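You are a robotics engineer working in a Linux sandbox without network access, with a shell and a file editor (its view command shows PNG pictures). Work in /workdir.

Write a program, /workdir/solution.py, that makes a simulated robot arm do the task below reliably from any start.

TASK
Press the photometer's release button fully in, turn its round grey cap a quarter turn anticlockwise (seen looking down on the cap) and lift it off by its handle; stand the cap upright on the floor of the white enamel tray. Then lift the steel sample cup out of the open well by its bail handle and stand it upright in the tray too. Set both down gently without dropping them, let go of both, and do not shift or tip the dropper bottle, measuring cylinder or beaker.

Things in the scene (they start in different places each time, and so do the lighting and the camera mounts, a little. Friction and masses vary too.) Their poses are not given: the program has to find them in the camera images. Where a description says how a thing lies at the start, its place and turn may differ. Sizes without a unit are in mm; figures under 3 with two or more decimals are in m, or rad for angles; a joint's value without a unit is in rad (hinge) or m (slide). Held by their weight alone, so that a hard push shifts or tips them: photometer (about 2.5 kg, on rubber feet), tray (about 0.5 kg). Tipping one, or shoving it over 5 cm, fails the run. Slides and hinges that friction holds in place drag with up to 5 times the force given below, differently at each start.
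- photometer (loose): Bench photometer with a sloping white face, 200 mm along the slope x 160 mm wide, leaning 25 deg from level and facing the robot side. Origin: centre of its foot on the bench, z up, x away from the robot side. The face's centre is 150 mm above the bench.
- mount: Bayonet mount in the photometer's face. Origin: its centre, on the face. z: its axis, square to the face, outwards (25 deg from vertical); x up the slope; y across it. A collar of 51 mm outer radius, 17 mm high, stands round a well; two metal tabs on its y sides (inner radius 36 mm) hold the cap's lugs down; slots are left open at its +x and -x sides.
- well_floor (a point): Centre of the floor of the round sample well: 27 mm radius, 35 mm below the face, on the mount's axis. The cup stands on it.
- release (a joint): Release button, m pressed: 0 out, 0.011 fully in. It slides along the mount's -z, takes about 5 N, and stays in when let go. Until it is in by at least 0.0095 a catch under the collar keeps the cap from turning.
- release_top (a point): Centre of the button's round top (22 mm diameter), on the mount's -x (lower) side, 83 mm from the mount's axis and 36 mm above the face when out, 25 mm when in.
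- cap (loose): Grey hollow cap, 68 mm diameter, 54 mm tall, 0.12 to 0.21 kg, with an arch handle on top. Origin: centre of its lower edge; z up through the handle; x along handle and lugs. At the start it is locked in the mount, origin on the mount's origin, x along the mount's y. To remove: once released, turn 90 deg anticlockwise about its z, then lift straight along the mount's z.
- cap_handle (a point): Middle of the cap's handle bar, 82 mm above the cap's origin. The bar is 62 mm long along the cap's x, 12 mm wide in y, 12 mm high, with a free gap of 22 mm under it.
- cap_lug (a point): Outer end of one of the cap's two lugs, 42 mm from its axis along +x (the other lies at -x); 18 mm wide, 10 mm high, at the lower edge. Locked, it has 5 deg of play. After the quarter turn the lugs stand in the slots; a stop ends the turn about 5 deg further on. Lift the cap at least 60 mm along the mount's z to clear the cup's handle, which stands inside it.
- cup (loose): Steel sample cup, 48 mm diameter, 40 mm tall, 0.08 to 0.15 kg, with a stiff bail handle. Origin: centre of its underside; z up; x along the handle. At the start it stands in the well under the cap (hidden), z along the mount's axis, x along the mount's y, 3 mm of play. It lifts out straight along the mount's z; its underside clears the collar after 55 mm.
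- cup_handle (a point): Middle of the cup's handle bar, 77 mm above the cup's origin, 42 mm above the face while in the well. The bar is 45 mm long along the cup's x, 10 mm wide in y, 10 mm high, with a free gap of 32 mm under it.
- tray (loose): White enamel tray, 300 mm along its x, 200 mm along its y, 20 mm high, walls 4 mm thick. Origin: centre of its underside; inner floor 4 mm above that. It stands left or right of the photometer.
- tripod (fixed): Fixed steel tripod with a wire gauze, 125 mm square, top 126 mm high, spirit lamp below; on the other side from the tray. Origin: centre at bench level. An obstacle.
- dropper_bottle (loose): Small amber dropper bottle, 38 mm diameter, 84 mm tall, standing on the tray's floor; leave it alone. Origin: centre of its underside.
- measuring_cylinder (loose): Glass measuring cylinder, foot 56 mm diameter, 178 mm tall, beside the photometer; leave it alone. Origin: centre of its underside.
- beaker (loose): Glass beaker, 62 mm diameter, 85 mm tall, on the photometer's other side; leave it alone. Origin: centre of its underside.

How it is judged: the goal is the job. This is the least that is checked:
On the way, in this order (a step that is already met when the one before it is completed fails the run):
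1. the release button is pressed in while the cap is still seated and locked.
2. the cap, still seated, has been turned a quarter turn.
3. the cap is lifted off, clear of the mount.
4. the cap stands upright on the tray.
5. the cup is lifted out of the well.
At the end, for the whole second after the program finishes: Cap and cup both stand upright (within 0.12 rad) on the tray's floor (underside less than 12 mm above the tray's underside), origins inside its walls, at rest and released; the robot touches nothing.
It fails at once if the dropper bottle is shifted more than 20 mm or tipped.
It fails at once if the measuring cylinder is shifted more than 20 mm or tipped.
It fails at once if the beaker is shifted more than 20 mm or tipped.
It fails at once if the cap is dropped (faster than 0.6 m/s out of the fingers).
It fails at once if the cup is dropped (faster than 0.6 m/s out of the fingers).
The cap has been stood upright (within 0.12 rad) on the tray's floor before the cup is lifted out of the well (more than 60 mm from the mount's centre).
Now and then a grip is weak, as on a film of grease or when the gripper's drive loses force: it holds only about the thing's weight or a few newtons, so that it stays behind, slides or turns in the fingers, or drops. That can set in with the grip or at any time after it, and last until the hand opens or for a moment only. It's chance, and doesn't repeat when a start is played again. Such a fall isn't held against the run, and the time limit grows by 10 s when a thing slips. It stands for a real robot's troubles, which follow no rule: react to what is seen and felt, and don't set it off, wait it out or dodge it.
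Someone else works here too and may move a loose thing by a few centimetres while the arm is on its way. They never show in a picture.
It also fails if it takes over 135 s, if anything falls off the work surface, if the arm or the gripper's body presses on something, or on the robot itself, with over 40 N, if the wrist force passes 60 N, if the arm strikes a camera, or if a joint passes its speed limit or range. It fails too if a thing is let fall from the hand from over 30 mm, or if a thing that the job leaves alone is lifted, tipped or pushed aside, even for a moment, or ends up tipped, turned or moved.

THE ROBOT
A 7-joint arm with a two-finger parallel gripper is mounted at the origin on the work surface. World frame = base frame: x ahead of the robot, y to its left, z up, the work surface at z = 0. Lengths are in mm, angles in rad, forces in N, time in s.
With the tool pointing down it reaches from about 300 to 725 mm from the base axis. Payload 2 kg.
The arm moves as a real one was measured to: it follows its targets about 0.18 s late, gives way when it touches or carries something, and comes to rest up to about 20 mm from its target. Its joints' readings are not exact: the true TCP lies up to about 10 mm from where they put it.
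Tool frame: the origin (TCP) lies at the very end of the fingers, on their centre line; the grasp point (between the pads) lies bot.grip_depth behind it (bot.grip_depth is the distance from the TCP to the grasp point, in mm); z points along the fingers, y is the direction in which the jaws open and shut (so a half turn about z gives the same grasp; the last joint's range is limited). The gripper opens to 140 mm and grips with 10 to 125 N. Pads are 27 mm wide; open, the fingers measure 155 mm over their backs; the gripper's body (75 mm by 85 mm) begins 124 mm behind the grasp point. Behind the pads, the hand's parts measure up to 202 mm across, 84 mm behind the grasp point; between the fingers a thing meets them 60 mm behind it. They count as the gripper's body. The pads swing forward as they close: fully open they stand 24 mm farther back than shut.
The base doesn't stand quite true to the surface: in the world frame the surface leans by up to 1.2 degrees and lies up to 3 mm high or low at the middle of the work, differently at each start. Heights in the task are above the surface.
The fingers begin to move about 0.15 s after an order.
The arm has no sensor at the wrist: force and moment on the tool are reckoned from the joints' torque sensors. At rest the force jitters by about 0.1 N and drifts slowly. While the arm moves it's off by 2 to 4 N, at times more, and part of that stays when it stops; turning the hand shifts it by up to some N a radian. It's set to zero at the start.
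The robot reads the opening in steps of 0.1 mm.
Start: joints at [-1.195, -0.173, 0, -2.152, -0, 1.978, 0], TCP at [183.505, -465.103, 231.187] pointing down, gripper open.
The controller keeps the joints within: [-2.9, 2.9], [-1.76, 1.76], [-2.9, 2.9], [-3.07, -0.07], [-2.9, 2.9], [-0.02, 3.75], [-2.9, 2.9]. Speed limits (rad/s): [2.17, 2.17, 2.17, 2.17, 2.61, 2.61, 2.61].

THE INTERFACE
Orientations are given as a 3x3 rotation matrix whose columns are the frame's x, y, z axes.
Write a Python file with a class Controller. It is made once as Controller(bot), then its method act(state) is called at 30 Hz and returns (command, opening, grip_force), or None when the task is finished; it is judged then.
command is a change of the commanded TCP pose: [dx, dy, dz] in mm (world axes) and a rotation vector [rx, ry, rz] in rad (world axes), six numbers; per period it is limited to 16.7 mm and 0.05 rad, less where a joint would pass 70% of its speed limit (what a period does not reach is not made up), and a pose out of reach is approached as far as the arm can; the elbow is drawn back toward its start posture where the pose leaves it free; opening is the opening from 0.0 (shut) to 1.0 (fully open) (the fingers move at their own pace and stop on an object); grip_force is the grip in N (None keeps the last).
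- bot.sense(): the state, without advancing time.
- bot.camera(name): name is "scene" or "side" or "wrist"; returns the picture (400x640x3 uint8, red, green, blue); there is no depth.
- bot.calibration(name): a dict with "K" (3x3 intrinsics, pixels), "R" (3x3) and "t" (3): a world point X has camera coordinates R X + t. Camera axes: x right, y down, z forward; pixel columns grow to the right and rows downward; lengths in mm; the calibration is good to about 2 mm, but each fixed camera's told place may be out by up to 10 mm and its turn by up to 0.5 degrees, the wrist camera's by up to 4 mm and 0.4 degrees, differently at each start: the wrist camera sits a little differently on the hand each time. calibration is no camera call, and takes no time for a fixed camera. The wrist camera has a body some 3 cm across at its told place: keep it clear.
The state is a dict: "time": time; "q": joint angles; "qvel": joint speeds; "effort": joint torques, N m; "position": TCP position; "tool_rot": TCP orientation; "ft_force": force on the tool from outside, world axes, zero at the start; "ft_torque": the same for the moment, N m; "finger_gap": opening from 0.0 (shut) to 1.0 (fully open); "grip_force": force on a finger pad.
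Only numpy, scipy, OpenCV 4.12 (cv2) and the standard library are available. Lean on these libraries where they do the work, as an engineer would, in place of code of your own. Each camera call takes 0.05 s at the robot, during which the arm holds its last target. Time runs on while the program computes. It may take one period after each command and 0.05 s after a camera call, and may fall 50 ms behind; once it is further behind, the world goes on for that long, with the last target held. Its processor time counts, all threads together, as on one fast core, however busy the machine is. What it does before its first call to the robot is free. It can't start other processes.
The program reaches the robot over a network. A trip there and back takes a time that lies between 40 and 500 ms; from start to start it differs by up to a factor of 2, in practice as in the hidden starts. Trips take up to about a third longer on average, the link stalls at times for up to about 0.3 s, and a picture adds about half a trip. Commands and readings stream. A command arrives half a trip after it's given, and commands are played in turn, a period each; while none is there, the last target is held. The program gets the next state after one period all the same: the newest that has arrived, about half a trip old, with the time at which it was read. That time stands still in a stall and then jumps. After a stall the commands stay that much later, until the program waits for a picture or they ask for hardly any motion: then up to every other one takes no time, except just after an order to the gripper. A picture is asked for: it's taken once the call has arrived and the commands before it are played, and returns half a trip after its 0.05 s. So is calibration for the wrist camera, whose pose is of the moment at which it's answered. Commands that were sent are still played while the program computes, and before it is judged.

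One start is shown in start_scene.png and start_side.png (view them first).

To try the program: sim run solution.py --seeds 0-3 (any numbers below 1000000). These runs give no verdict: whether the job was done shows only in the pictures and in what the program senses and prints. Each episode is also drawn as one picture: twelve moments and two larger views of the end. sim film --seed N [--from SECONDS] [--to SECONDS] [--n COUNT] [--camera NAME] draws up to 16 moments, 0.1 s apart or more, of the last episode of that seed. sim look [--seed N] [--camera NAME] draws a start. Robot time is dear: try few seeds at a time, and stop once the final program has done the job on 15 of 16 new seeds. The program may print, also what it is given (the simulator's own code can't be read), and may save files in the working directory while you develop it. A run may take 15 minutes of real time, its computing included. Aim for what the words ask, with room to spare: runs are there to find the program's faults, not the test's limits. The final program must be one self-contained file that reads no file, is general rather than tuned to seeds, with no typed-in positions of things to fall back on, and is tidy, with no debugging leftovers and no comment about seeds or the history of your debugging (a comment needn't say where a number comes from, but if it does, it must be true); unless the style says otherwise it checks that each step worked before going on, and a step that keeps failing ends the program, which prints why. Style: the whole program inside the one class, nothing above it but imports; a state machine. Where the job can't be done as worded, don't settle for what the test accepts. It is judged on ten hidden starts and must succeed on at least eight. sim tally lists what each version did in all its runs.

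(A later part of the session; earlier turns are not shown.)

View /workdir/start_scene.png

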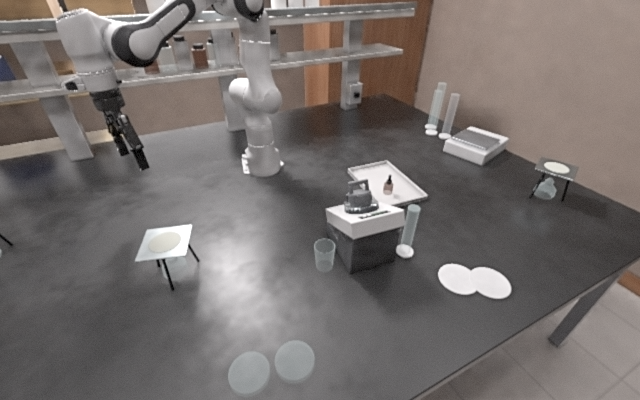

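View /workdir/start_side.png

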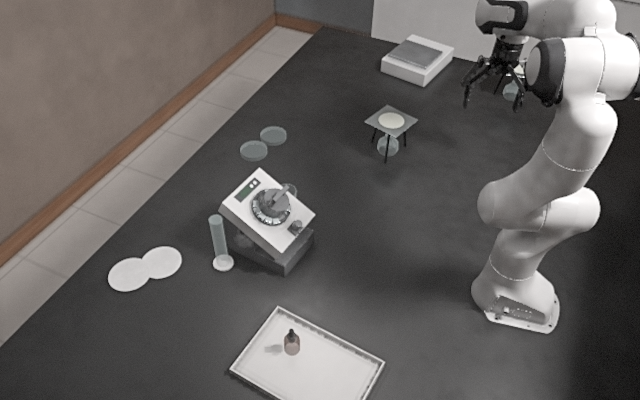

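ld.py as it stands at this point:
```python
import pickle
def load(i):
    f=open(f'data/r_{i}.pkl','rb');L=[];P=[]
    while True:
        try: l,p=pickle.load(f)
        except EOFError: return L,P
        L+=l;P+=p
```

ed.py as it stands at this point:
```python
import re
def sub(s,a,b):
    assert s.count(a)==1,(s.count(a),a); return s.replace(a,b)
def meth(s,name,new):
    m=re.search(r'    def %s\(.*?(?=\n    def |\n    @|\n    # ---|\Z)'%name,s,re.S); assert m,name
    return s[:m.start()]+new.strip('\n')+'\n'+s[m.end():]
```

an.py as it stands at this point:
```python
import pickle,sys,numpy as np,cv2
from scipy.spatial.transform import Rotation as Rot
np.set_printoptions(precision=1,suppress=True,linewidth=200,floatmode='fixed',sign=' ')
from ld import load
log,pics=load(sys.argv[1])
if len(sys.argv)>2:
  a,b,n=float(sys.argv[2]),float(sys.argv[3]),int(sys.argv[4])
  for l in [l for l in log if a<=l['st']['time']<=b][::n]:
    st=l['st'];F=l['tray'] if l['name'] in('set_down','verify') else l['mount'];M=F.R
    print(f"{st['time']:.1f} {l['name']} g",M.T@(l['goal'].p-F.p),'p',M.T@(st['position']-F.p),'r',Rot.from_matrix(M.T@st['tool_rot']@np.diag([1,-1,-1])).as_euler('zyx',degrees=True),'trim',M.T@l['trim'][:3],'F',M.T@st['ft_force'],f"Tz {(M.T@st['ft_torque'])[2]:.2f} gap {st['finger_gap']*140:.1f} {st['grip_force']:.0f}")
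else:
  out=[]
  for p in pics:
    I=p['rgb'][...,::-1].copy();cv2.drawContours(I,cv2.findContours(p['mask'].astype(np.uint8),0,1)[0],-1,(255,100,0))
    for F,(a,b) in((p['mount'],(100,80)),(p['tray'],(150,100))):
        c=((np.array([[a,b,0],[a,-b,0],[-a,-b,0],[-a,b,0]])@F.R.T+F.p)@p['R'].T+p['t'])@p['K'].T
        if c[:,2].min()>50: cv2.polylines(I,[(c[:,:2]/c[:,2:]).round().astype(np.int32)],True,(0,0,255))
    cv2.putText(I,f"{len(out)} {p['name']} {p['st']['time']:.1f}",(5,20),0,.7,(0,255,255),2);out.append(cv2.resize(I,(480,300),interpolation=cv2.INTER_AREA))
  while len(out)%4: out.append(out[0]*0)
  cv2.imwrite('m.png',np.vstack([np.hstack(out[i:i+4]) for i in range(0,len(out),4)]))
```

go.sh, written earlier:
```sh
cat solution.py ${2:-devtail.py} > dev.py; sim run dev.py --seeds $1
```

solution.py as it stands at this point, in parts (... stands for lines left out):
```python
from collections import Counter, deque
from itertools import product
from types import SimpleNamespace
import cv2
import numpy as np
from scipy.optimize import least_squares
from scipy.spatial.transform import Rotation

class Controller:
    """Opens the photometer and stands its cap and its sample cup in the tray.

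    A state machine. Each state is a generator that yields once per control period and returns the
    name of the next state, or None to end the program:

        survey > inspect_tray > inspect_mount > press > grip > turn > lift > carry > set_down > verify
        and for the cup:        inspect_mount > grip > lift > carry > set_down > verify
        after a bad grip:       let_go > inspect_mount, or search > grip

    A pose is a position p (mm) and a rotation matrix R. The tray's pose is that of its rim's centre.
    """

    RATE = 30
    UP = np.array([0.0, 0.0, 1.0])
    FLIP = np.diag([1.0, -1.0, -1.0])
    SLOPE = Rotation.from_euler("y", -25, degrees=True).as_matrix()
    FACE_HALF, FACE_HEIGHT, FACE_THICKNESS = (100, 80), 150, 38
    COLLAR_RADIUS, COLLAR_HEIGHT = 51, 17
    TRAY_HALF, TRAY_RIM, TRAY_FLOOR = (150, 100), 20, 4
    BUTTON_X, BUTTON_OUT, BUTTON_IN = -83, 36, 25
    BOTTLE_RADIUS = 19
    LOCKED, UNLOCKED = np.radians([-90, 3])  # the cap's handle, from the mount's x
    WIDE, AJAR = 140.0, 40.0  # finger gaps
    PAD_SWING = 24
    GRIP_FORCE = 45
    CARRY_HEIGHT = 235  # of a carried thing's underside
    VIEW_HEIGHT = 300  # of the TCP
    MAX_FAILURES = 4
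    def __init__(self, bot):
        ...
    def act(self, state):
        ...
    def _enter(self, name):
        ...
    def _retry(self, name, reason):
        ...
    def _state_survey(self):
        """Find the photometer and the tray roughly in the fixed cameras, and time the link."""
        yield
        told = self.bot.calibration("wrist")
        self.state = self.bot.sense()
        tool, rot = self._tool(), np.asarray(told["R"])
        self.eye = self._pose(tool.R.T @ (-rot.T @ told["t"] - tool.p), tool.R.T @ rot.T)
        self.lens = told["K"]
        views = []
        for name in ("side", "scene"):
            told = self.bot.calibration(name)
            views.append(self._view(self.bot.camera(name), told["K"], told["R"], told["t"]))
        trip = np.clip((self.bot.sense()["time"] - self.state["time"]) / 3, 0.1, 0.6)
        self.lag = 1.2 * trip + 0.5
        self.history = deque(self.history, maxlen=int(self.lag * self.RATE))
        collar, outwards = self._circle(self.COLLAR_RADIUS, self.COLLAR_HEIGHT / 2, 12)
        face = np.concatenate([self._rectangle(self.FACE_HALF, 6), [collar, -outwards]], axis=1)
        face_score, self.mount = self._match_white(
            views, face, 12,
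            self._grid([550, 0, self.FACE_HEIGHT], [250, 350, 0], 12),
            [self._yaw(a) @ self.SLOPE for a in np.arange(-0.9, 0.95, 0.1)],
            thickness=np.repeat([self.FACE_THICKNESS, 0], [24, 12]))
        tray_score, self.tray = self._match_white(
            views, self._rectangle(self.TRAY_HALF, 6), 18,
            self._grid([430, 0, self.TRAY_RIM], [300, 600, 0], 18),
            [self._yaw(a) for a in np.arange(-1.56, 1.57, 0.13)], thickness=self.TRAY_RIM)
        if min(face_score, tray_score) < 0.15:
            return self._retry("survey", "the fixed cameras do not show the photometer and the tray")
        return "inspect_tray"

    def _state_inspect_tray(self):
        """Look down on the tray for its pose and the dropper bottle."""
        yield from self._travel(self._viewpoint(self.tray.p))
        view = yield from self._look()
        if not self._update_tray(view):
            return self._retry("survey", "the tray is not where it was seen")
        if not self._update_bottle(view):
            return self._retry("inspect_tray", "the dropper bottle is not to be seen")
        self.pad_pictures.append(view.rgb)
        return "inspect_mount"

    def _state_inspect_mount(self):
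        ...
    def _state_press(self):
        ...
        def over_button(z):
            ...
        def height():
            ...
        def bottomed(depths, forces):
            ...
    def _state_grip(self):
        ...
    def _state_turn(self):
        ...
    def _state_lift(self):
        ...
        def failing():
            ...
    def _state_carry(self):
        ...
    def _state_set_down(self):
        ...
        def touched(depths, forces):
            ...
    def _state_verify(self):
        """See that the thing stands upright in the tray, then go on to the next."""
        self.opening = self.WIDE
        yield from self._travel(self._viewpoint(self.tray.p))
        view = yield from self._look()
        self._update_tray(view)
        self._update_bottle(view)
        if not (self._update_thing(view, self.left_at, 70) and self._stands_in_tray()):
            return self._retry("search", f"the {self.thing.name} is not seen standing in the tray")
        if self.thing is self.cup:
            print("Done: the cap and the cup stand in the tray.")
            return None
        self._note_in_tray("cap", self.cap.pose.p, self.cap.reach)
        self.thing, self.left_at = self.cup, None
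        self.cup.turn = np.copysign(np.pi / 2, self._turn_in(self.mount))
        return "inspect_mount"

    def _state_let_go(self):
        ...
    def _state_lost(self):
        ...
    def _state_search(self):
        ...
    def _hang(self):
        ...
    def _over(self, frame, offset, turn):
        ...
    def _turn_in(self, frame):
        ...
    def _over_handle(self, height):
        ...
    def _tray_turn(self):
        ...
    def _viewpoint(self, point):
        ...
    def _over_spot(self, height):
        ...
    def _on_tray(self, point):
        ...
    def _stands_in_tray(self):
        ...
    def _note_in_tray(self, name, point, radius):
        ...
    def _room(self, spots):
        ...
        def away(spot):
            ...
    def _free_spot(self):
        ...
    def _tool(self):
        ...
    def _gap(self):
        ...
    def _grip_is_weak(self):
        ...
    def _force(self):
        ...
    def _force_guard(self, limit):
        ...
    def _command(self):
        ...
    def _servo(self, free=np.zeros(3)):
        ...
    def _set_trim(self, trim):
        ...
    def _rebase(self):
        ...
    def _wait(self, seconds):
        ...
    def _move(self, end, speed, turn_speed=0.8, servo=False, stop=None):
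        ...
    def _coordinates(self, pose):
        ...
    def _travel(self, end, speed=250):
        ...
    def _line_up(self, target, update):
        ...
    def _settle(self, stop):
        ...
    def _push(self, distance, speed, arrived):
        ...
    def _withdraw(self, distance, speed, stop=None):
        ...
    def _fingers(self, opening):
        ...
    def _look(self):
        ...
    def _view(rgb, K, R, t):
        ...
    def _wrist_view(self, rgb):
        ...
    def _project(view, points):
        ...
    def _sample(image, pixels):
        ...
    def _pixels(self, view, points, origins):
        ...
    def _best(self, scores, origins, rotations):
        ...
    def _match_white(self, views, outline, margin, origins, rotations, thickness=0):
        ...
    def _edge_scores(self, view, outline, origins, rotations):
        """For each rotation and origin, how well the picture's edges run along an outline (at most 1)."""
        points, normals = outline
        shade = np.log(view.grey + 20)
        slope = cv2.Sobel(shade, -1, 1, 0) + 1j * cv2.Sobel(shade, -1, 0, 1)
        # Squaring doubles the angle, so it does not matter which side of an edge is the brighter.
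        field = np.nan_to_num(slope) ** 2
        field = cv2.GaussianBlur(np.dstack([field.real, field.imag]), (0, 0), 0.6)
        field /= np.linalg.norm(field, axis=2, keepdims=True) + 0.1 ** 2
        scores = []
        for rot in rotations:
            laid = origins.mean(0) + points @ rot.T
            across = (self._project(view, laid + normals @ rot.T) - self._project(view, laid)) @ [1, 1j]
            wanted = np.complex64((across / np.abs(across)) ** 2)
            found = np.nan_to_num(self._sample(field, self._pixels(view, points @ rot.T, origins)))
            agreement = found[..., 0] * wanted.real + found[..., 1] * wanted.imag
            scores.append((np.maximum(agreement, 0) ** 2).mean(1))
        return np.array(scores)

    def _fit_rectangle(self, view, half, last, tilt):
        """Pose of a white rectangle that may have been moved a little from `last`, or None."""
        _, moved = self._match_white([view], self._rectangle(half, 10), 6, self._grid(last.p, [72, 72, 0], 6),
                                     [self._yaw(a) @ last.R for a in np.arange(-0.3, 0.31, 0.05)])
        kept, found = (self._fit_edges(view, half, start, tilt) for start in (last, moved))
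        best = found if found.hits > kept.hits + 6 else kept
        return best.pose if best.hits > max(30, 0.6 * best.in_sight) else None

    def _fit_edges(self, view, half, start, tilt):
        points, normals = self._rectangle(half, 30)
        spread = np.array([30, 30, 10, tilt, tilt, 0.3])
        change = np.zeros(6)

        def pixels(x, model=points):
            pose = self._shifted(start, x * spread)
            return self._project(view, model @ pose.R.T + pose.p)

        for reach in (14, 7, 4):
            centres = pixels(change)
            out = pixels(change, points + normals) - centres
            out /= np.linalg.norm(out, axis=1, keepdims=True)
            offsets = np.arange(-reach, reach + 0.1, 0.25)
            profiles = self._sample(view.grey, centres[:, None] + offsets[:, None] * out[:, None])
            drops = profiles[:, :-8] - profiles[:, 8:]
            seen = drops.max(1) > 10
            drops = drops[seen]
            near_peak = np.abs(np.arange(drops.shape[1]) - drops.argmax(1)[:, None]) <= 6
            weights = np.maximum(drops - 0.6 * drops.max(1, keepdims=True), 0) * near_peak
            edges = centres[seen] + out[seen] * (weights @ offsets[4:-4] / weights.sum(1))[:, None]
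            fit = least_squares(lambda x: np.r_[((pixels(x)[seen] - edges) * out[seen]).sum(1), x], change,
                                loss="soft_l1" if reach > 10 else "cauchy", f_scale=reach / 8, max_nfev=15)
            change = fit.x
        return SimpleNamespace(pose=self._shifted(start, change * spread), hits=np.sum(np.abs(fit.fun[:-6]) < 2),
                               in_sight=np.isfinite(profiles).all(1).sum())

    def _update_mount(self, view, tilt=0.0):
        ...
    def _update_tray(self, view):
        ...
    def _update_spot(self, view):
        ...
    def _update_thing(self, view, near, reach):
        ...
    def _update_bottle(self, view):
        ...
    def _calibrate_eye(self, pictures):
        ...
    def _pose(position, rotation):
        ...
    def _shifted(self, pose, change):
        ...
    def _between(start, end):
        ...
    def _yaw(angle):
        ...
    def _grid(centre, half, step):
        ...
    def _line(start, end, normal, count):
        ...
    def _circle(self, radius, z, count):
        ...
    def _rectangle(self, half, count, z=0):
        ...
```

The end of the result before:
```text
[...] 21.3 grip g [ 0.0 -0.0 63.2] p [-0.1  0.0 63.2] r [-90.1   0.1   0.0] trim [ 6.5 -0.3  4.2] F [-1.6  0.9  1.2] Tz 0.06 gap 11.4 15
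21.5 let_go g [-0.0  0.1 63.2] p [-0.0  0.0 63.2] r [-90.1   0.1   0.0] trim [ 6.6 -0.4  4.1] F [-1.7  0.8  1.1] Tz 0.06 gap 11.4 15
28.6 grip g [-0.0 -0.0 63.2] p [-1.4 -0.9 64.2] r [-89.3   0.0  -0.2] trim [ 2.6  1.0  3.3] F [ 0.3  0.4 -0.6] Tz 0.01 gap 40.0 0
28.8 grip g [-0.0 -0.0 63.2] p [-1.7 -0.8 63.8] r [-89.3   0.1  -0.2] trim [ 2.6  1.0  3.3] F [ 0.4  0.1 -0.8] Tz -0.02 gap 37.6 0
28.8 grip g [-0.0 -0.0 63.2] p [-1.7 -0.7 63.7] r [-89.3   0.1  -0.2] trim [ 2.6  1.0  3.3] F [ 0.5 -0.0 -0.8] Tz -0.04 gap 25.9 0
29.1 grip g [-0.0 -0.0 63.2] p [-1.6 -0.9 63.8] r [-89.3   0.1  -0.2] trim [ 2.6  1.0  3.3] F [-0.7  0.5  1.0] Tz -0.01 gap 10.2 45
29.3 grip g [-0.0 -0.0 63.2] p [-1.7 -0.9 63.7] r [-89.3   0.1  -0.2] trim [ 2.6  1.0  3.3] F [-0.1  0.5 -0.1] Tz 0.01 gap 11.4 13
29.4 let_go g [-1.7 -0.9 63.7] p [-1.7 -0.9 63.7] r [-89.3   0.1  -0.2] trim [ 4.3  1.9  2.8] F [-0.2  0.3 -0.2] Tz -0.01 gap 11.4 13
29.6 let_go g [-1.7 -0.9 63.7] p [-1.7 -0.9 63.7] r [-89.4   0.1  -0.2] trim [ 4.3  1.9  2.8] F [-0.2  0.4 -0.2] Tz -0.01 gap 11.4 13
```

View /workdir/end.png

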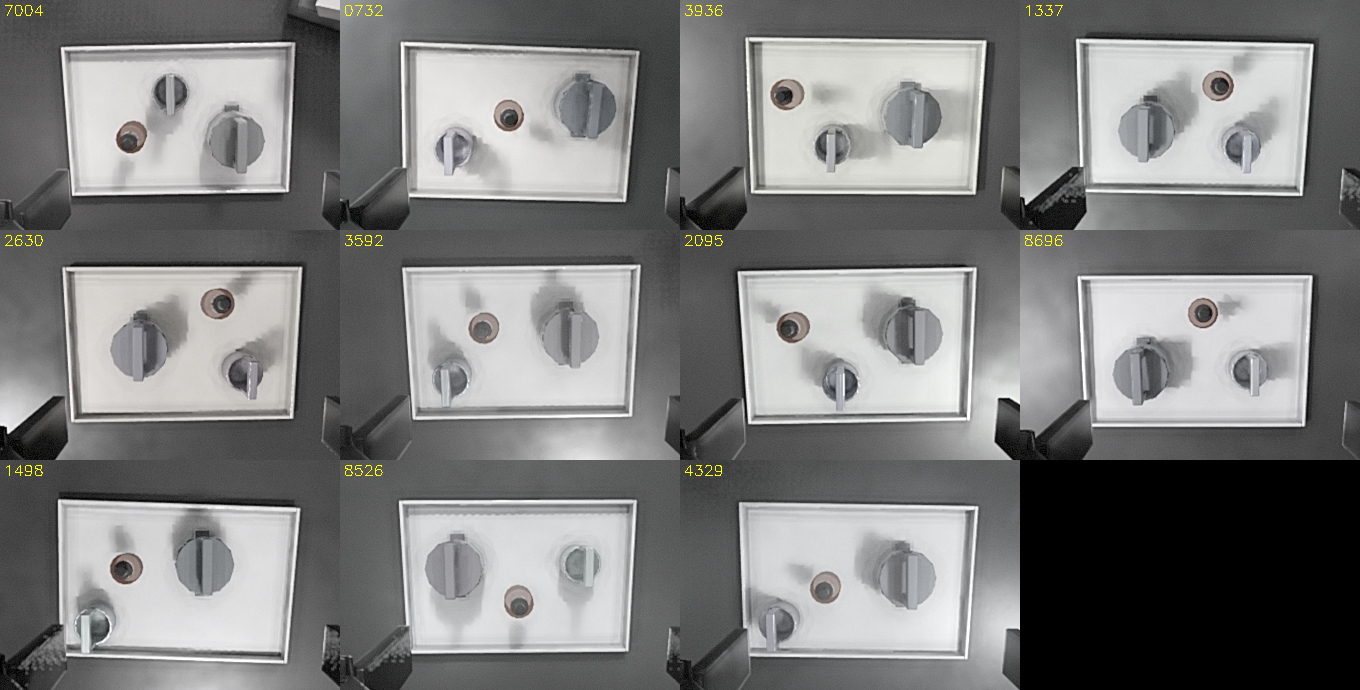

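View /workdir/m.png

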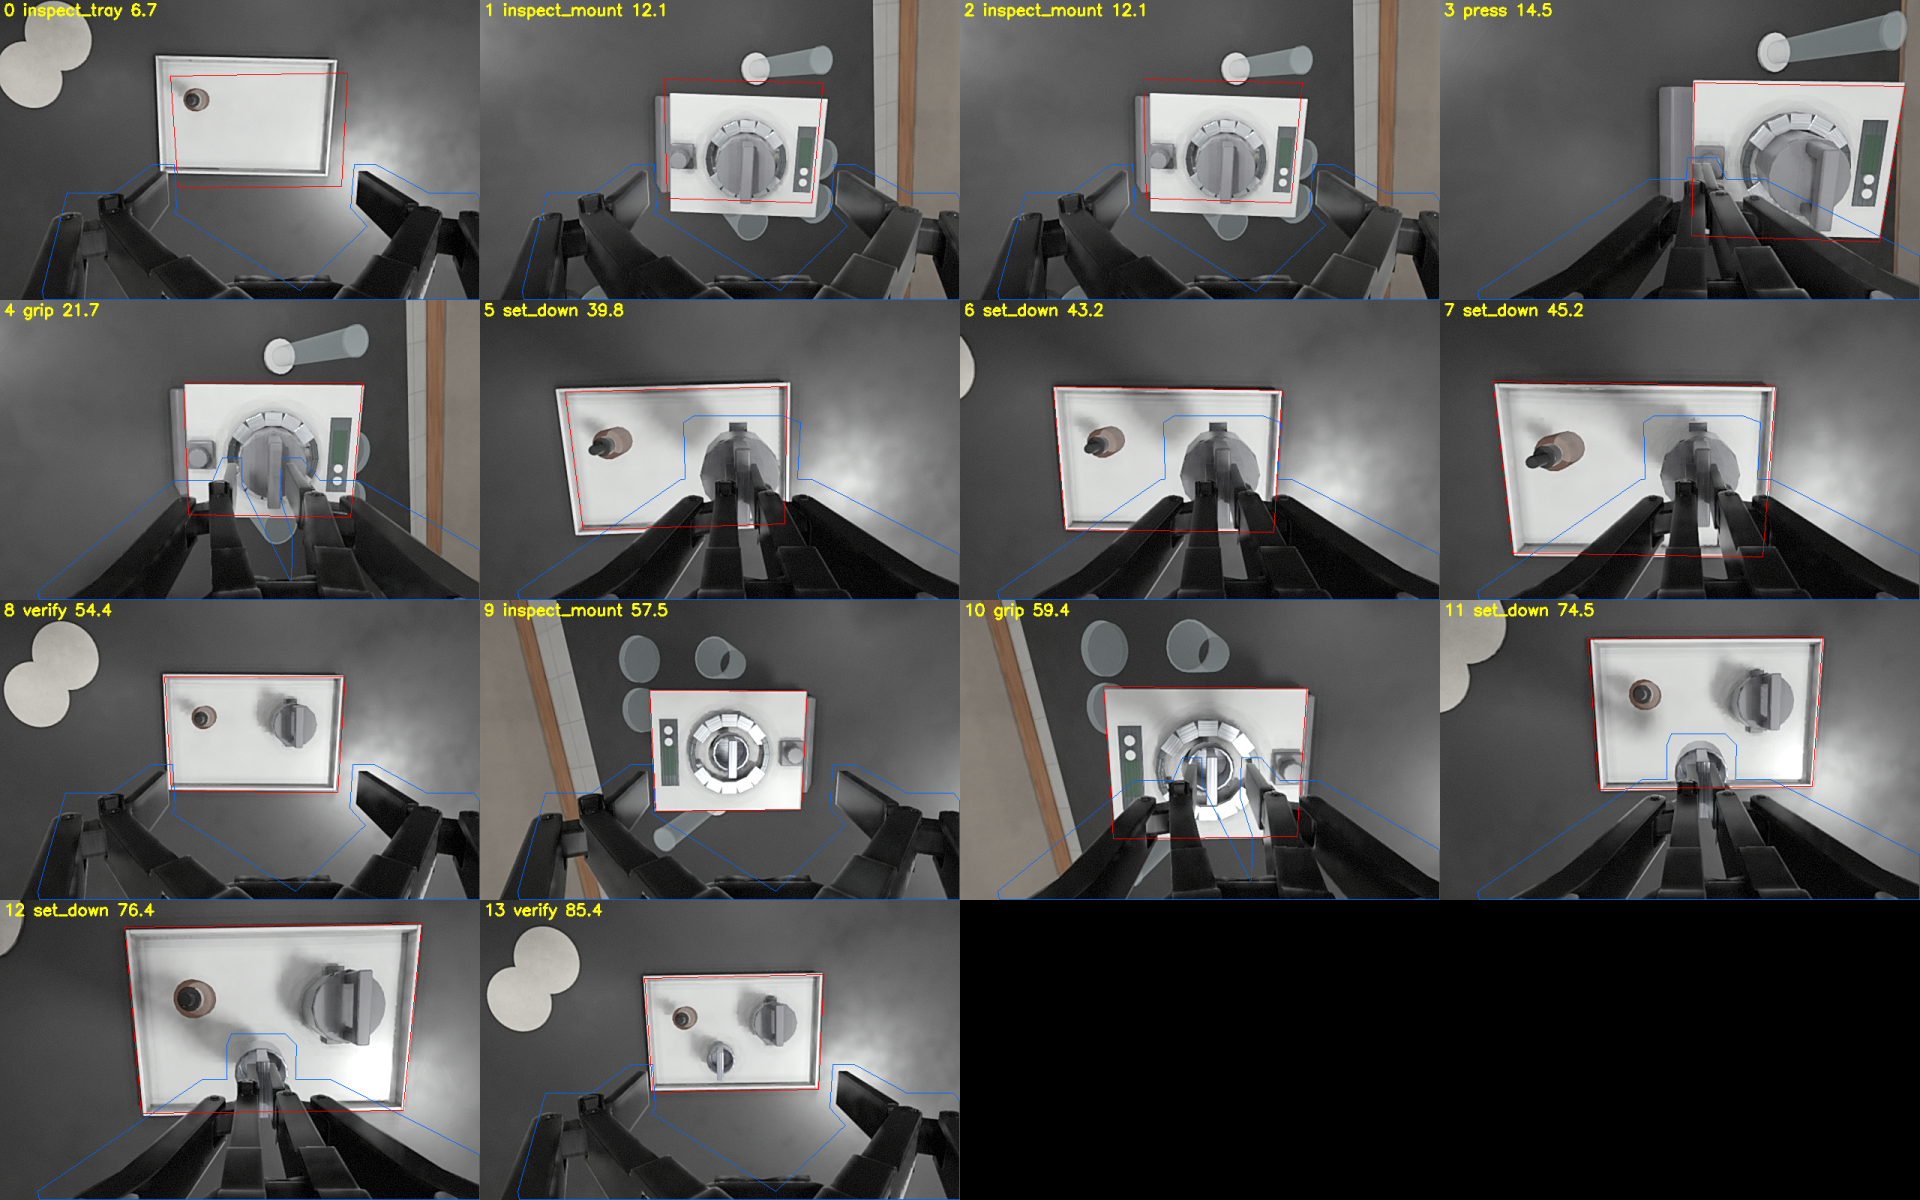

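```bash
cd /workdir; cat > t_fit.py <<'E'
import sys,numpy as np
from ld import load
from solution import Controller as C
rng=np.random.default_rng(0);np.set_printoptions(precision=1,suppress=True,linewidth=200)
res={}
for id in sys.argv[1:]:
    L,P=load(id);z=[]
    for k,p in enumerate(P):
        c=C(None);v=c._view(p['rgb'],p['K'],p['R'],p['t']);v.grey[p['mask']]=np.nan
        tray=p['name'] in('inspect_tray','set_down','verify');half=c.TRAY_HALF if tray else c.FACE_HALF
        ref=c._fit_rectangle(v,half,L[-1]['tray' if tray else 'mount'],0.)
        if ref is None: print('NONE',id,k);continue
        if tray:z.append(ref.p[2])
        for _ in range(2):
            a=rng.uniform(0,6.3);st=c._shifted(ref,np.r_[45*np.cos(a),45*np.sin(a),rng.normal()*(5 if tray else 2),0,0,rng.uniform(-.2,.2)])
            r=c._fit_rectangle(v,half,st,0.);res.setdefault(p['name'],[]).append(999 if r is None else np.linalg.norm(r.p-ref.p))
    print(id,np.array(z))
for k,v in res.items():print(k,len(v),np.sort(v)[::-1][:10])
E
IDS="185557004 1870230732 1870243936 1870281337 1965202630 1979173592 1979152095 1979148696 1979151498 1991898526 1991934329"; echo $IDS > ids; python3 t_fit.py $IDS
python3 - <<'E'
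from ed import *
s=open('solution.py').read()
s=sub(s,"""            near_peak = np.abs(np.arange(drops.shape[1]) - drops.argmax(1)[:, None]) <= 6
            weights = np.maximum(drops - 0.6 * drops.max(1, keepdims=True), 0) * near_peak
""","""            # Of the strong drops in brightness take the outermost: shaded walls make others further in.
            weights = np.maximum(drops - 0.6 * drops.max(1, keepdims=True), 0)
            index = np.arange(drops.shape[1])
            weights *= index >= (index * (weights > 0)).max(1, keepdims=True) - 12
""")
s=sub(s,"""        yield from self._travel(self._viewpoint(self.tray.p))
        view = yield from self._look()
        self._update_tray(view)
""","""        yield from self._travel(self._viewpoint((self.left_at + self.tray.p) / 2))
        view = yield from self._look()
        self._update_tray(view)
""")
open('solution.py','w').write(s)
E
python3 t_fit.py $IDS
```

```text
185557004 [20.8 16.7 16.2 18.6 18.2 17.8 18.2]
1870230732 [31.  26.3 25.5 25.1 21.2 21.8 25.6]
1870243936 [32.9 30.1 30.  30.3 27.3 27.  29.7]
1870281337 [27.8 22.4 22.1 24.5 21.6 21.4 23.9]
1965202630 [25.5 17.8 18.2 21.  25.7 25.4 22.3]
1979173592 [23.8 19.4 19.1 18.9 18.5 18.4 19.6]
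1979152095 [28.7 29.  28.7 28.4 29.7 27.8 27.  28.2]
1979148696 [24.3 22.  22.2 23.3 20.7 20.3 23.8]
1979151498 [36.7 29.7 29.1 30.3 28.7 29.  32.4]
1991898526 [27.3 20.  20.4 23.1 22.1 22.  22.5]
1991934329 [29.3 24.5 24.2 27.  23.5 23.1 26.9]
inspect_tray 22 [26.5  0.   0.   0.   0.   0.   0.   0.   0.   0. ]
inspect_mount 66 [0. 0. 0. 0. 0. 0. 0. 0. 0. 0.]
press 22 [0.1 0.1 0.1 0.1 0.1 0.1 0.  0.  0.  0. ]
grip 52 [0. 0. 0. 0. 0. 0. 0. 0. 0. 0.]
set_down 90 [32.9 21.7 21.3 21.2 21.1 20.7 19.6 19.5 18.8 17. ]
verify 44 [29.4 26.8 26.4  0.6  0.   0.   0.   0.   0.   0. ]
185557004 [20.8 16.7 16.2 18.6 18.2 17.8 18.2]
1870230732 [31.  26.3 25.5 25.1 21.2 21.8 25.6]
1870243936 [32.9 30.1 30.  30.3 27.3 27.  29.7]
1870281337 [27.8 22.4 22.1 24.5 21.6 21.4 23.9]
1965202630 [25.5 17.8 18.2 21.  25.7 25.4 22.3]
1979173592 [23.8 19.4 19.1 18.9 18.5 18.4 19.6]
1979152095 [28.7 29.  28.7 28.4 29.7 27.8 27.  28.2]
1979148696 [24.3 22.  22.2 23.3 20.7 20.3 23.8]
1979151498 [36.7 29.7 29.1 30.3 28.7 29.  32.4]
1991898526 [27.3 20.  20.4 23.1 22.1 22.  22.5]
1991934329 [29.3 24.5 24.2 27.  23.5 23.1 26.9]
inspect_tray 22 [26.5  0.   0.   0.   0.   0.   0.   0.   0.   0. ]
inspect_mount 66 [0.1 0.1 0.1 0.1 0.  0.  0.  0.  0.  0. ]
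press 22 [0.1 0.1 0.1 0.1 0.1 0.1 0.1 0.  0.  0. ]
grip 52 [18.7 14.1  0.   0.   0.   0.   0.   0.   0.   0. ]
set_down 90 [32.9 21.7 21.3 21.1 21.1 20.7 19.7 16.1 15.2 10.1]
verify 44 [29.2 26.8 25.6 25.6  0.   0.   0.   0.   0.   0. ]
```

```bash
cd /workdir; python3 - <<'E'
from ed import *
s=open('solution.py').read()
s=sub(s,"""            # Of the strong drops in brightness take the outermost: shaded walls make others further in.
            weights = np.maximum(drops - 0.6 * drops.max(1, keepdims=True), 0)
            index = np.arange(drops.shape[1])
            weights *= index >= (index * (weights > 0)).max(1, keepdims=True) - 12
""","""            near_peak = np.abs(np.arange(drops.shape[1]) - drops.argmax(1)[:, None]) <= 6
            weights = np.maximum(drops - 0.6 * drops.max(1, keepdims=True), 0) * near_peak
""")
s=sub(s,"found.hits > kept.hits + 6","found.strength > 1.02 * kept.strength")
s=sub(s,"""        return SimpleNamespace(pose=self._shifted(start, change * spread), hits=np.sum(np.abs(fit.fun[:-6]) < 2),
                               in_sight""","""        hits = np.abs(fit.fun[:-6]) < 2
        return SimpleNamespace(pose=self._shifted(start, change * spread), hits=hits.sum(),
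                               strength=drops.max(1)[hits].sum(), in_sight""")
open('solution.py','w').write(s)
E
python3 t_fit.py $(cat ids) | tail -6
cat devtail.py > inj.py; cat >> inj.py <<'E'
Logged=Controller
class Controller(Logged):
    """Fault injection: opens the fingers for a moment at a chosen point."""
    def act(s,st):
        r=super().act(st)
        if r is None: return r
        key=(s.thing.name,s.name); s.n=getattr(s,'n',{}); s.n[key]=s.n.get(key,0)+1
        if PLAN.get(key)==s.n[key]: s.drop=14; print('INJECT',key,round(st['time'],1))
        if getattr(s,'drop',0)>0: s.drop-=1; return r[0],.115,r[2]
        return r
E
echo "PLAN={('cap','set_down'):45,('cup','carry'):55}" >> inj.py; sh go.sh 11 inj.py
sed -i '$d' inj.py; echo "PLAN={('cap','lift'):50,('cup','lift'):50}" >> inj.py; sh go.sh 13 inj.py
```

```text
inspect_tray 22 [0. 0. 0. 0. 0. 0. 0. 0. 0. 0.]
inspect_mount 66 [0. 0. 0. 0. 0. 0. 0. 0. 0. 0.]
press 22 [0.1 0.1 0.1 0.1 0.1 0.1 0.  0.  0.  0. ]
grip 52 [0. 0. 0. 0. 0. 0. 0. 0. 0. 0.]
set_down 90 [32.9 21.7 21.3 21.2 21.1 20.7 19.6 19.5 18.8 17. ]
verify 44 [0. 0. 0. 0. 0. 0. 0. 0. 0. 0.]
seed 11: ran (87.51 s, 1.63 s of it while the program computed)
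  peaks (forces smoothed over 0.04 s; joint_speed as a share of its limit): {'wrist_N': 26.63, 'joint_speed': 0.46}
  printed:
    id 2048566299
    coarse 0.37 [634. -96. 150.] coarse 0.35 [ 394. -450.   20.] eye [-1.4  3.1  0. ]
    INJECT ('cap', 'set_down') 34.1
    t 35.7 set_down Trying again: the cap slipped out of the fingers.
    INJECT ('cup', 'carry') 56.7
    t 57.9 carry Trying again: the cup slipped out of the fingers.
    t 66.3 grip Trying again: the cup is not where it was seen.
    t 72.8 grip Trying again: the cup is not where it was seen.
    t 79.3 grip Trying again: the cup is not where it was seen.
    t 85.9 grip Giving up: the cup is not where it was seen (4 times).
    inspect_tray@0 inspect_mount@4 press@7 grip@15 turn@20 lift@26 carry@29 set_down@33 lost@36 search@37 verify@40 inspect_mount@42 grip@45 lift@51 carry@55 lost@58 search@60 grip@63 search@66 grip@69 search@73 grip@76 search@79 grip@82 None@86
seed 11 drawn, picture: /workdir/pics/film_33_11.png
1 run
seed 13: ran (110.03 s, 0.92 s of it while the program computed)
  peaks (forces smoothed over 0.04 s; joint_speed as a share of its limit): {'wrist_N': 24.79, 'joint_speed': 0.44}
  printed:
    id 2063194887
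    coarse 0.36 [694. -60. 150.] coarse 0.6 [ 394. -432.   20.] eye [1.  4.2 0. ]
    INJECT ('cap', 'lift') 29.5
    t 30.7 lift Trying again: the cap slipped out of the fingers.
    INJECT ('cup', 'lift') 75.1
    t 76.3 lift Trying again: the cup slipped out of the fingers.
    Done: the cap and the cup stand in the tray.
    inspect_tray@0 inspect_mount@5 press@8 grip@16 turn@22 lift@28 lost@31 inspect_mount@32 grip@34 lift@42 carry@45 set_down@48 verify@61 inspect_mount@63 grip@66 lift@73 lost@76 inspect_mount@78 grip@79 lift@87 carry@91 set_down@94 verify@106 None@108
seed 13 drawn, picture: /workdir/pics/film_34_13.png
1 run
```

```bash
cd /workdir; python3 an.py 2048566299; python3 an.py 2063194887 36 43 15;python3 an.py 2063194887 82 88 15
```

View /workdir/m.png

```text
36.0 grip g [   0.0    0.0  104.4] p [   0.8    2.6  106.8] r [ 1.6  0.4  0.1] trim [ 5.2  1.1  4.1] F [ 0.3 -1.3 -1.3] Tz 0.21 gap 40.0 0
36.5 grip g [-0.0  0.0 87.7] p [   3.1    1.2  107.3] r [ 2.2  0.0  0.1] trim [ 3.9  1.5  3.9] F [ 0.4 -0.4 -2.8] Tz 0.09 gap 40.0 0
36.9 grip g [-0.0  0.0 69.6] p [   2.9    1.3  105.7] r [ 2.2 -0.1  0.1] trim [ 2.5  0.4  3.8] F [ 0.1 -0.8 -2.3] Tz 0.14 gap 40.0 0
37.5 grip g [-0.0  0.0 63.2] p [  0.2   2.0  82.2] r [ 2.2  0.0  0.2] trim [ 3.5 -0.5  4.0] F [ 0.7 -0.7 -0.0] Tz 0.13 gap 40.0 0
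38.0 grip g [-0.0  0.0 63.2] p [  0.1   1.3  71.8] r [ 2.2 -0.1  0.2] trim [ 3.0 -0.5  3.7] F [-2.4 -0.9  4.2] Tz 0.20 gap 40.0 2
38.5 grip g [-0.0  0.0 63.2] p [  0.1   1.3  71.8] r [ 2.2 -0.1  0.2] trim [ 3.0 -1.3 -1.9] F [-2.4 -0.9  3.9] Tz 0.22 gap 40.0 2
39.0 grip g [-0.0  0.0 63.2] p [  0.1   1.2  71.7] r [ 2.2 -0.1  0.2] trim [ 3.2 -1.6 -4.0] F [-2.3 -1.0  4.5] Tz 0.22 gap 40.0 3
39.5 grip g [-0.0  0.0 63.2] p [  0.2   1.3  71.5] r [ 2.2 -0.1  0.2] trim [ 2.7 -2.1 -7.1] F [-2.9 -0.9  6.5] Tz 0.25 gap 40.0 4
40.0 grip g [  0.1   0.4  67.6] p [  0.3   1.3  71.5] r [ 2.1 -0.1  0.2] trim [  2.9  -2.6 -10.2] F [-3.1 -0.9  7.4] Tz 0.23 gap 40.0 4
40.5 grip g [  0.3   1.3  77.5] p [  0.5   1.3  71.3] r [ 2.2 -0.1  0.2] trim [  2.9  -2.6 -10.2] F [-3.7 -0.6 10.1] Tz 0.24 gap 40.0 5
41.0 grip g [  0.3   1.3  77.5] p [  2.6   0.8  72.0] r [ 2.1 -0.4  0.2] trim [  2.9  -2.6 -10.2] F [-2.5 -0.8  5.4] Tz 0.26 gap 10.7 45
41.5 lift g [  2.7   0.7  72.2] p [  2.8   0.7  72.1] r [ 2.1 -0.5  0.2] trim [-0.3  1.6  3.9] F [-2.3 -0.8  5.4] Tz 0.16 gap 10.7 45
42.0 lift g [  2.7   0.7  77.2] p [  2.9   0.7  72.4] r [ 2.1 -0.5  0.2] trim [-0.3  1.7  3.9] F [-2.2 -1.5  2.4] Tz 0.16 gap 10.7 44
42.5 lift g [  2.6   0.7  89.4] p [  3.3   0.7  72.9] r [ 2.1 -0.5  0.2] trim [-0.7  1.7  3.9] F [-1.0 -1.2 -1.2] Tz 0.15 gap 10.6 44
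82.0 grip g [-0.0  0.0 58.1] p [  2.8   0.1  68.7] r [-90.0   0.3  -0.3] trim [ 8.5  0.6  3.7] F [-0.9  2.0 -1.1] Tz 0.12 gap 40.0 0
82.5 grip g [  0.0   0.0  39.2] p [ 5.8 -0.7 66.7] r [-90.1  -0.2  -0.3] trim [ 4.5  1.2  3.3] F [-0.3  2.5 -0.0] Tz 0.02 gap 40.0 0
83.0 grip g [-0.0 -0.0 25.0] p [ 2.3 -0.4 52.2] r [-90.1  -0.2  -0.1] trim [ 4.9  1.3  3.5] F [-1.4  2.3 -0.9] Tz 0.18 gap 40.0 0
83.5 grip g [-0.0 -0.0 23.2] p [-1.7 -0.0 34.5] r [-90.2   0.1  -0.0] trim [ 6.0  1.2  3.3] F [-0.9  2.2 -0.3] Tz 0.12 gap 40.0 0
84.0 grip g [-0.0 -0.0 23.2] p [-2.6 -0.3 26.7] r [-90.2  -0.0   0.0] trim [ 6.7  1.4  3.2] F [-1.5  1.6 -0.4] Tz 0.19 gap 40.0 0
84.5 grip g [-0.0 -0.0 23.2] p [-2.2 -0.4 26.7] r [-90.2  -0.1   0.0] trim [ 7.7  1.5  0.7] F [-1.6  1.6 -0.2] Tz 0.20 gap 40.0 0
85.0 grip g [-0.0 -0.0 23.2] p [-3.0 -0.4 25.4] r [-90.2   0.0   0.0] trim [ 8.8  1.6  0.5] F [-0.9  2.2  0.3] Tz 0.12 gap 40.0 0
85.5 grip g [-0.0 -0.0 23.2] p [-2.5 -0.4 24.2] r [-90.2  -0.0   0.0] trim [ 9.9  1.9  0.4] F [-1.0  2.2  0.1] Tz 0.14 gap 40.0 0
86.0 grip g [-0.0 -0.0 23.2] p [-0.5 -0.4 24.6] r [-90.2  -0.1   0.0] trim [ 9.8  1.9 -0.1] F [-1.8  1.9 -0.7] Tz 0.23 gap 40.0 0
86.5 grip g [-0.0 -0.0 23.2] p [-0.3 -0.3 23.6] r [-90.2  -0.1   0.0] trim [ 9.8  1.9 -0.1] F [-2.4  2.4  0.3] Tz 0.27 gap 8.0 46
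87.0 lift g [-0.4 -0.3 23.6] p [-0.4 -0.3 23.6] r [-90.2  -0.1   0.0] trim [-8.2 -1.8  0.4] F [-2.9  2.6  0.3] Tz 0.28 gap 8.0 46
87.5 lift g [-0.4 -0.3 28.1] p [-0.4 -0.3 23.6] r [-90.2  -0.1   0.0] trim [-8.2 -1.8  0.4] F [-2.9  2.7  0.3] Tz 0.29 gap 8.0 46
88.0 lift g [-0.4 -0.3 39.9] p [-0.9 -0.3 23.4] r [-89.8  -0.0  -0.2] trim [-7.7 -1.7  0.5] F [-1.3  2.7  1.3] Tz 0.17 gap 8.0 47
```

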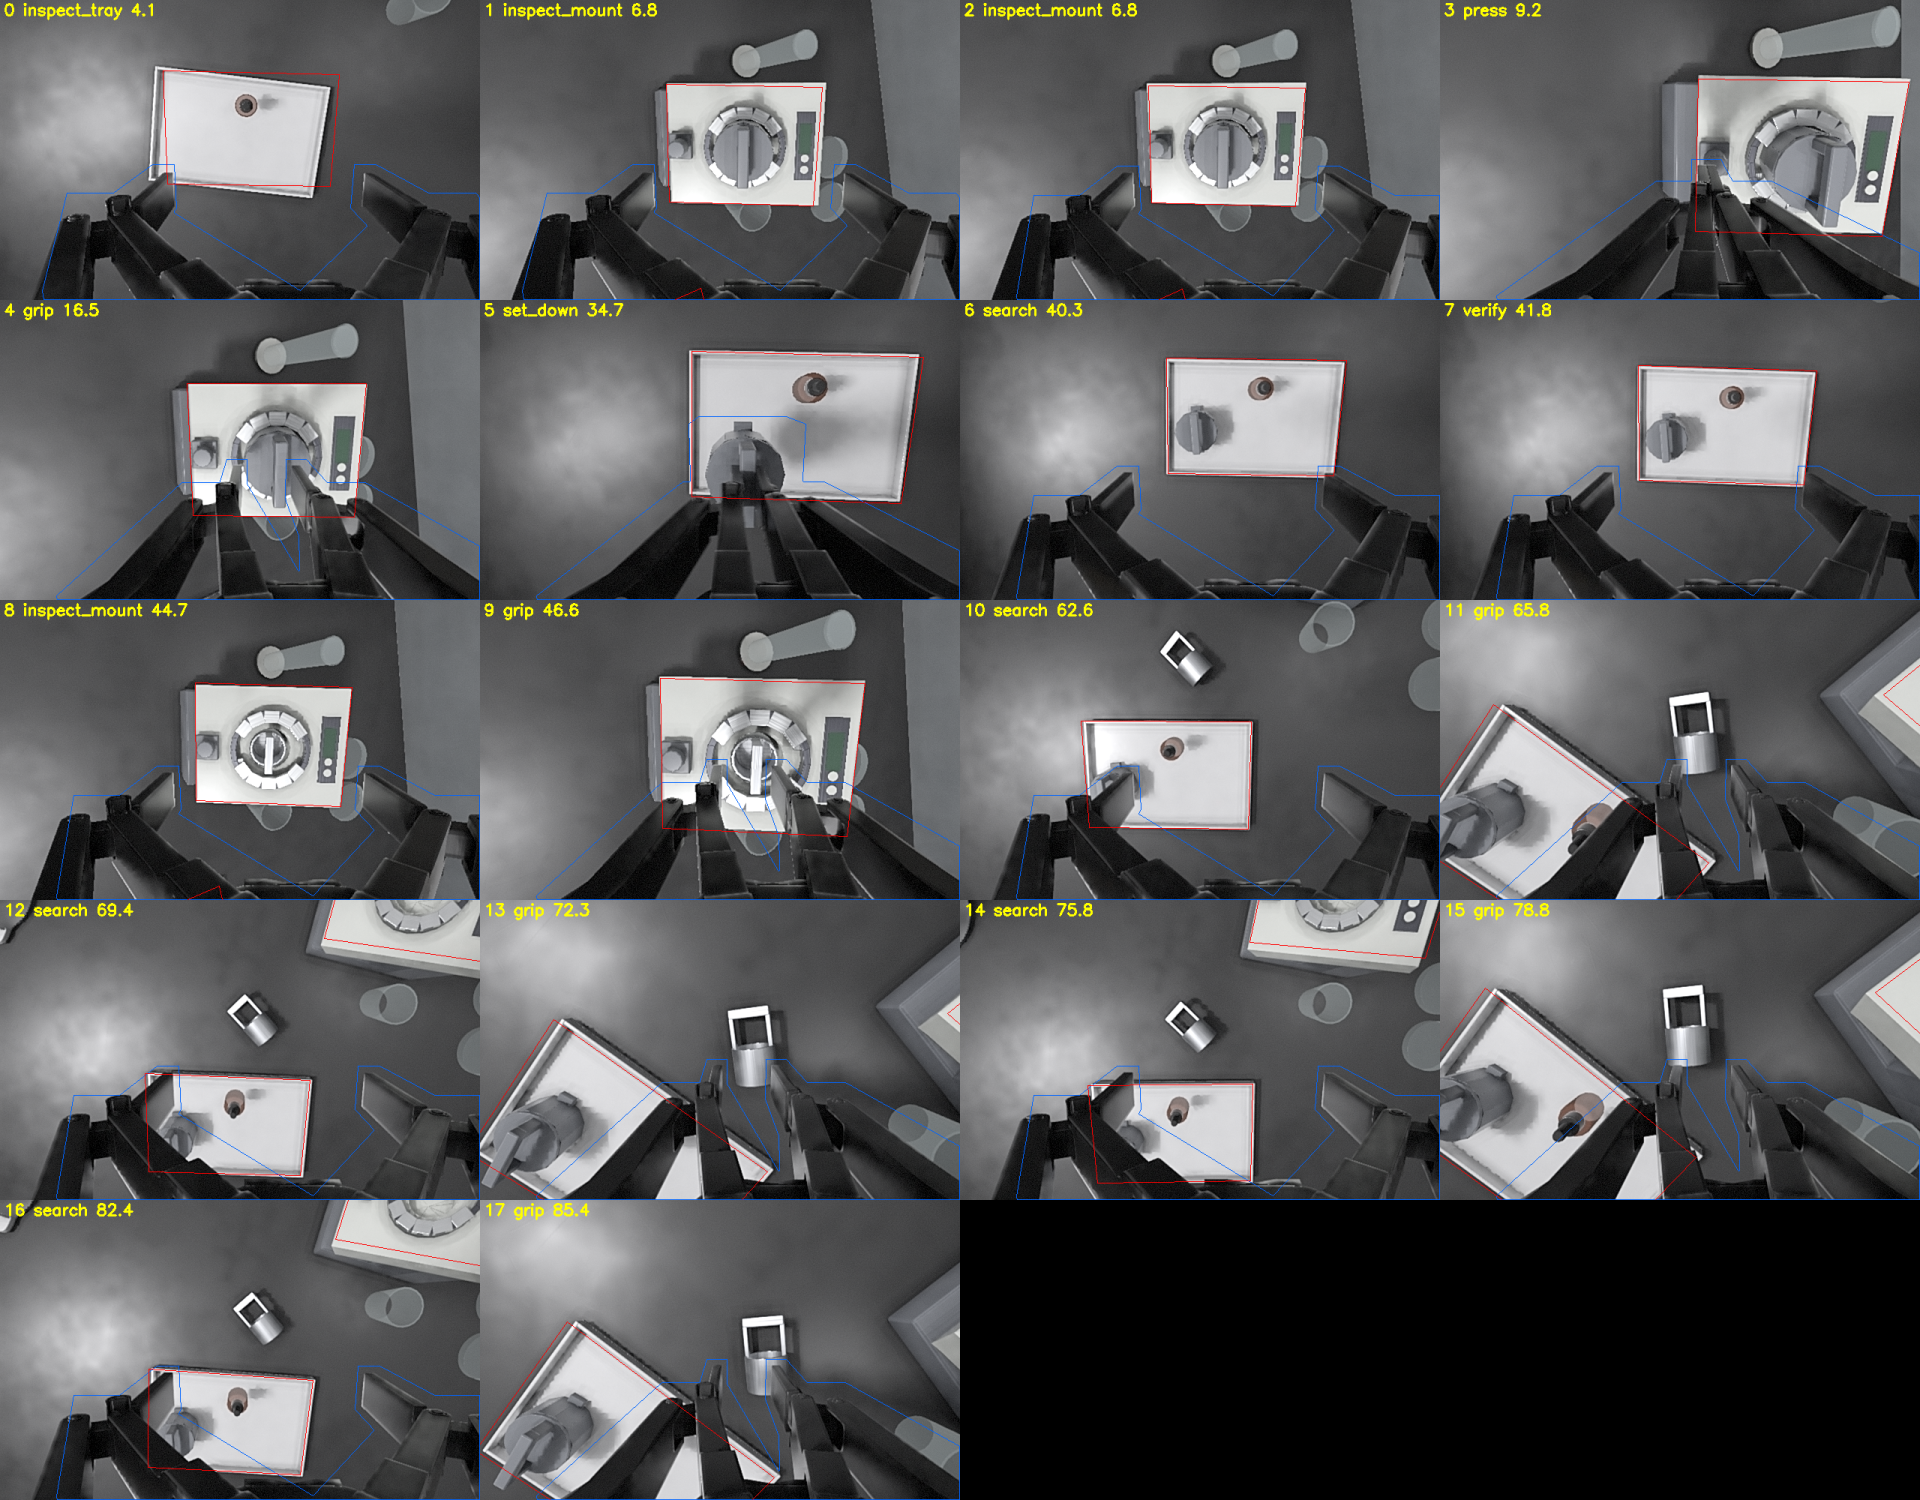

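```bash
cd /workdir; cat > t_fit2.py <<'E'
import sys,numpy as np,cv2
from ld import load
from solution import Controller as C
rng=np.random.default_rng(0);np.set_printoptions(precision=1,suppress=True,linewidth=200);out=[]
for id in sys.argv[1:]:
    L,P=load(id)
    for k,p in enumerate(P):
        if p['name']!='set_down':continue
        c=C(None);v=c._view(p['rgb'],p['K'],p['R'],p['t']);v.grey[p['mask']]=np.nan
        ref=c._fit_rectangle(v,c.TRAY_HALF,L[-1]['tray'],0.)
        for _ in range(3):
            a=rng.uniform(0,6.3);st=c._shifted(ref,np.r_[45*np.cos(a),45*np.sin(a),rng.normal()*5,0,0,rng.uniform(-.2,.2)])
            r=c._fit_rectangle(v,c.TRAY_HALF,st,0.)
            if r is None or np.linalg.norm(r.p-ref.p)>4: print(id,k,r and (r.p-ref.p)@ref.R)
E
python3 t_fit2.py $(cat ids)
cp solution.py s0.py
for pw in 2 4 8; do echo == $pw; sed "s/np.maximum(agreement, 0) \*\* 2/np.maximum(agreement, 0) ** $pw/" s0.py > solution.py
python3 t_thing.py $(cat ids) 2048566299 1740650266 | awk '{t=($2=="verify" && !($3=="cap" && $4=="cup")); if($2=="search")t="S"$3; a[t" "$4]=a[t" "$4]" "$5"/"$6} END{for(k in a)print k,a[k]}' | sort; done; cp s0.py solution.py
```

```text
1870230732 12 [  7.   18.4 -83.9]
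1870243936 5 [-25.6   0.4   7.4]
1870243936 6 [-14.9  -1.2 -16.3]
1870243936 11 [-14.4  -4.4 -21.3]
1965202630 10 [ -5.4  -4.4 -25.6]
1979173592 6 [  7.6  -0.9 -12. ]
1979152095 7 [ 11.   -0.6 -16.6]
1979148696 6 [ 12.5   2.8 -16.3]
1979148696 11 [21.1 -0.2  1. ]
== 2
0 cap  0.34/0.35 0.28/0.32 0.31/0.35 0.3/0.3 0.33/0.3 0.31/0.28 0.3/0.3 0.28/0.3 0.3/0.28 0.29/0.3 0.27/0.3 0.28/0.3 0.29/0.29
0 cup  0.28/0.38 0.38/0.45 0.28/0.39 0.34/0.44 0.32/0.42 0.33/0.41 0.74/0.4 0.78/0.4 0.28/0.37 0.28/0.37 0.3/0.34 0.29/0.36 0.28/0.37 0.29/0.37 0.34/0.37 0.34/0.38 0.3/0.36 0.29/0.37 0.3/0.41 0.35/0.39 0.28/0.38 0.3/0.38 0.34/0.37 0.37/0.44 0.27/0.38 0.28/0.37
1 cap  0.77/0.77 0.72/0.73 0.7/0.7 0.7/0.69 0.72/0.72 0.7/0.71 0.73/0.73 0.72/0.73 0.72/0.71 0.66/0.67 0.61/0.61 0.61/0.61 0.76/0.73 0.72/0.72 0.69/0.69 0.76/0.76 0.78/0.69 0.77/0.76 0.77/0.74 0.73/0.73 0.71/0.7 0.69/0.67 0.69/0.71 0.61/0.64 0.64/0.66
1 cup  0.73/0.76 0.64/0.69 0.66/0.7 0.67/0.69 0.59/0.64 0.58/0.62 0.67/0.68 0.66/0.69 0.54/0.6 0.59/0.63 0.61/0.65 0.53/0.58
Scap cap  0.7/0.72
Scap cup  0.34/0.43
Scup cap  0.41/0.46 0.43/0.46 0.44/0.5 0.45/0.49
Scup cup  0.72/0.52 0.61/0.58 0.77/0.48 0.33/0.44
== 4
0 cap  0.23/0.28 0.21/0.27 0.22/0.28 0.23/0.25 0.25/0.24 0.23/0.22 0.23/0.22 0.21/0.24 0.22/0.23 0.23/0.22 0.2/0.24 0.21/0.24 0.22/0.23
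0 cup  0.21/0.3 0.27/0.36 0.21/0.32 0.25/0.35 0.25/0.33 0.25/0.33 0.61/0.3 0.67/0.32 0.22/0.3 0.22/0.3 0.21/0.27 0.32/0.31 0.22/0.29 0.23/0.3 0.25/0.3 0.25/0.31 0.23/0.29 0.22/0.29 0.23/0.3 0.26/0.3 0.21/0.31 0.23/0.3 0.25/0.3 0.28/0.35 0.2/0.3 0.22/0.3
1 cap  0.67/0.66 0.6/0.61 0.58/0.59 0.57/0.58 0.61/0.61 0.59/0.62 0.62/0.62 0.61/0.62 0.62/0.6 0.56/0.55 0.49/0.47 0.47/0.47 0.63/0.61 0.58/0.61 0.57/0.58 0.67/0.67 0.67/0.58 0.66/0.65 0.63/0.61 0.57/0.58 0.57/0.56 0.55/0.54 0.59/0.62 0.48/0.53 0.52/0.54
1 cup  0.63/0.67 0.52/0.59 0.56/0.6 0.56/0.58 0.48/0.55 0.45/0.5 0.58/0.57 0.55/0.57 0.4/0.49 0.44/0.5 0.51/0.55 0.38/0.45
Scap cap  0.56/0.61
Scap cup  0.26/0.35
Scup cap  0.29/0.36 0.32/0.34 0.34/0.39 0.34/0.37
Scup cup  0.6/0.39 0.44/0.45 0.66/0.45 0.49/0.47
== 8
0 cap  0.17/0.2 0.16/0.21 0.16/0.22 0.18/0.2 0.17/0.17 0.15/0.17 0.17/0.16 0.16/0.19 0.15/0.18 0.17/0.14 0.15/0.18 0.16/0.19 0.16/0.16
0 cup  0.16/0.24 0.19/0.27 0.16/0.25 0.2/0.26 0.19/0.25 0.19/0.24 0.44/0.24 0.51/0.24 0.17/0.25 0.22/0.24 0.15/0.21 0.23/0.22 0.17/0.22 0.2/0.26 0.17/0.22 0.21/0.26 0.17/0.22 0.23/0.22 0.16/0.22 0.19/0.23 0.16/0.24 0.17/0.23 0.17/0.22 0.19/0.26 0.14/0.22 0.18/0.23
1 cap  0.55/0.53 0.46/0.47 0.44/0.46 0.45/0.47 0.48/0.49 0.46/0.49 0.48/0.47 0.47/0.48 0.48/0.47 0.42/0.43 0.34/0.33 0.35/0.34 0.47/0.46 0.44/0.47 0.47/0.46 0.55/0.55 0.54/0.46 0.53/0.52 0.45/0.43 0.38/0.4 0.42/0.41 0.4/0.4 0.45/0.48 0.35/0.41 0.39/0.42
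1 cup  0.5/0.55 0.38/0.46 0.43/0.49 0.44/0.45 0.38/0.44 0.33/0.38 0.48/0.46 0.44/0.42 0.29/0.38 0.28/0.34 0.42/0.44 0.28/0.33
Scap cap  0.43/0.47
Scap cup  0.19/0.26
Scup cap  0.21/0.28 0.24/0.26 0.24/0.29 0.24/0.26
Scup cup  0.45/0.27 0.28/0.31 0.52/0.31 0.33/0.33
```

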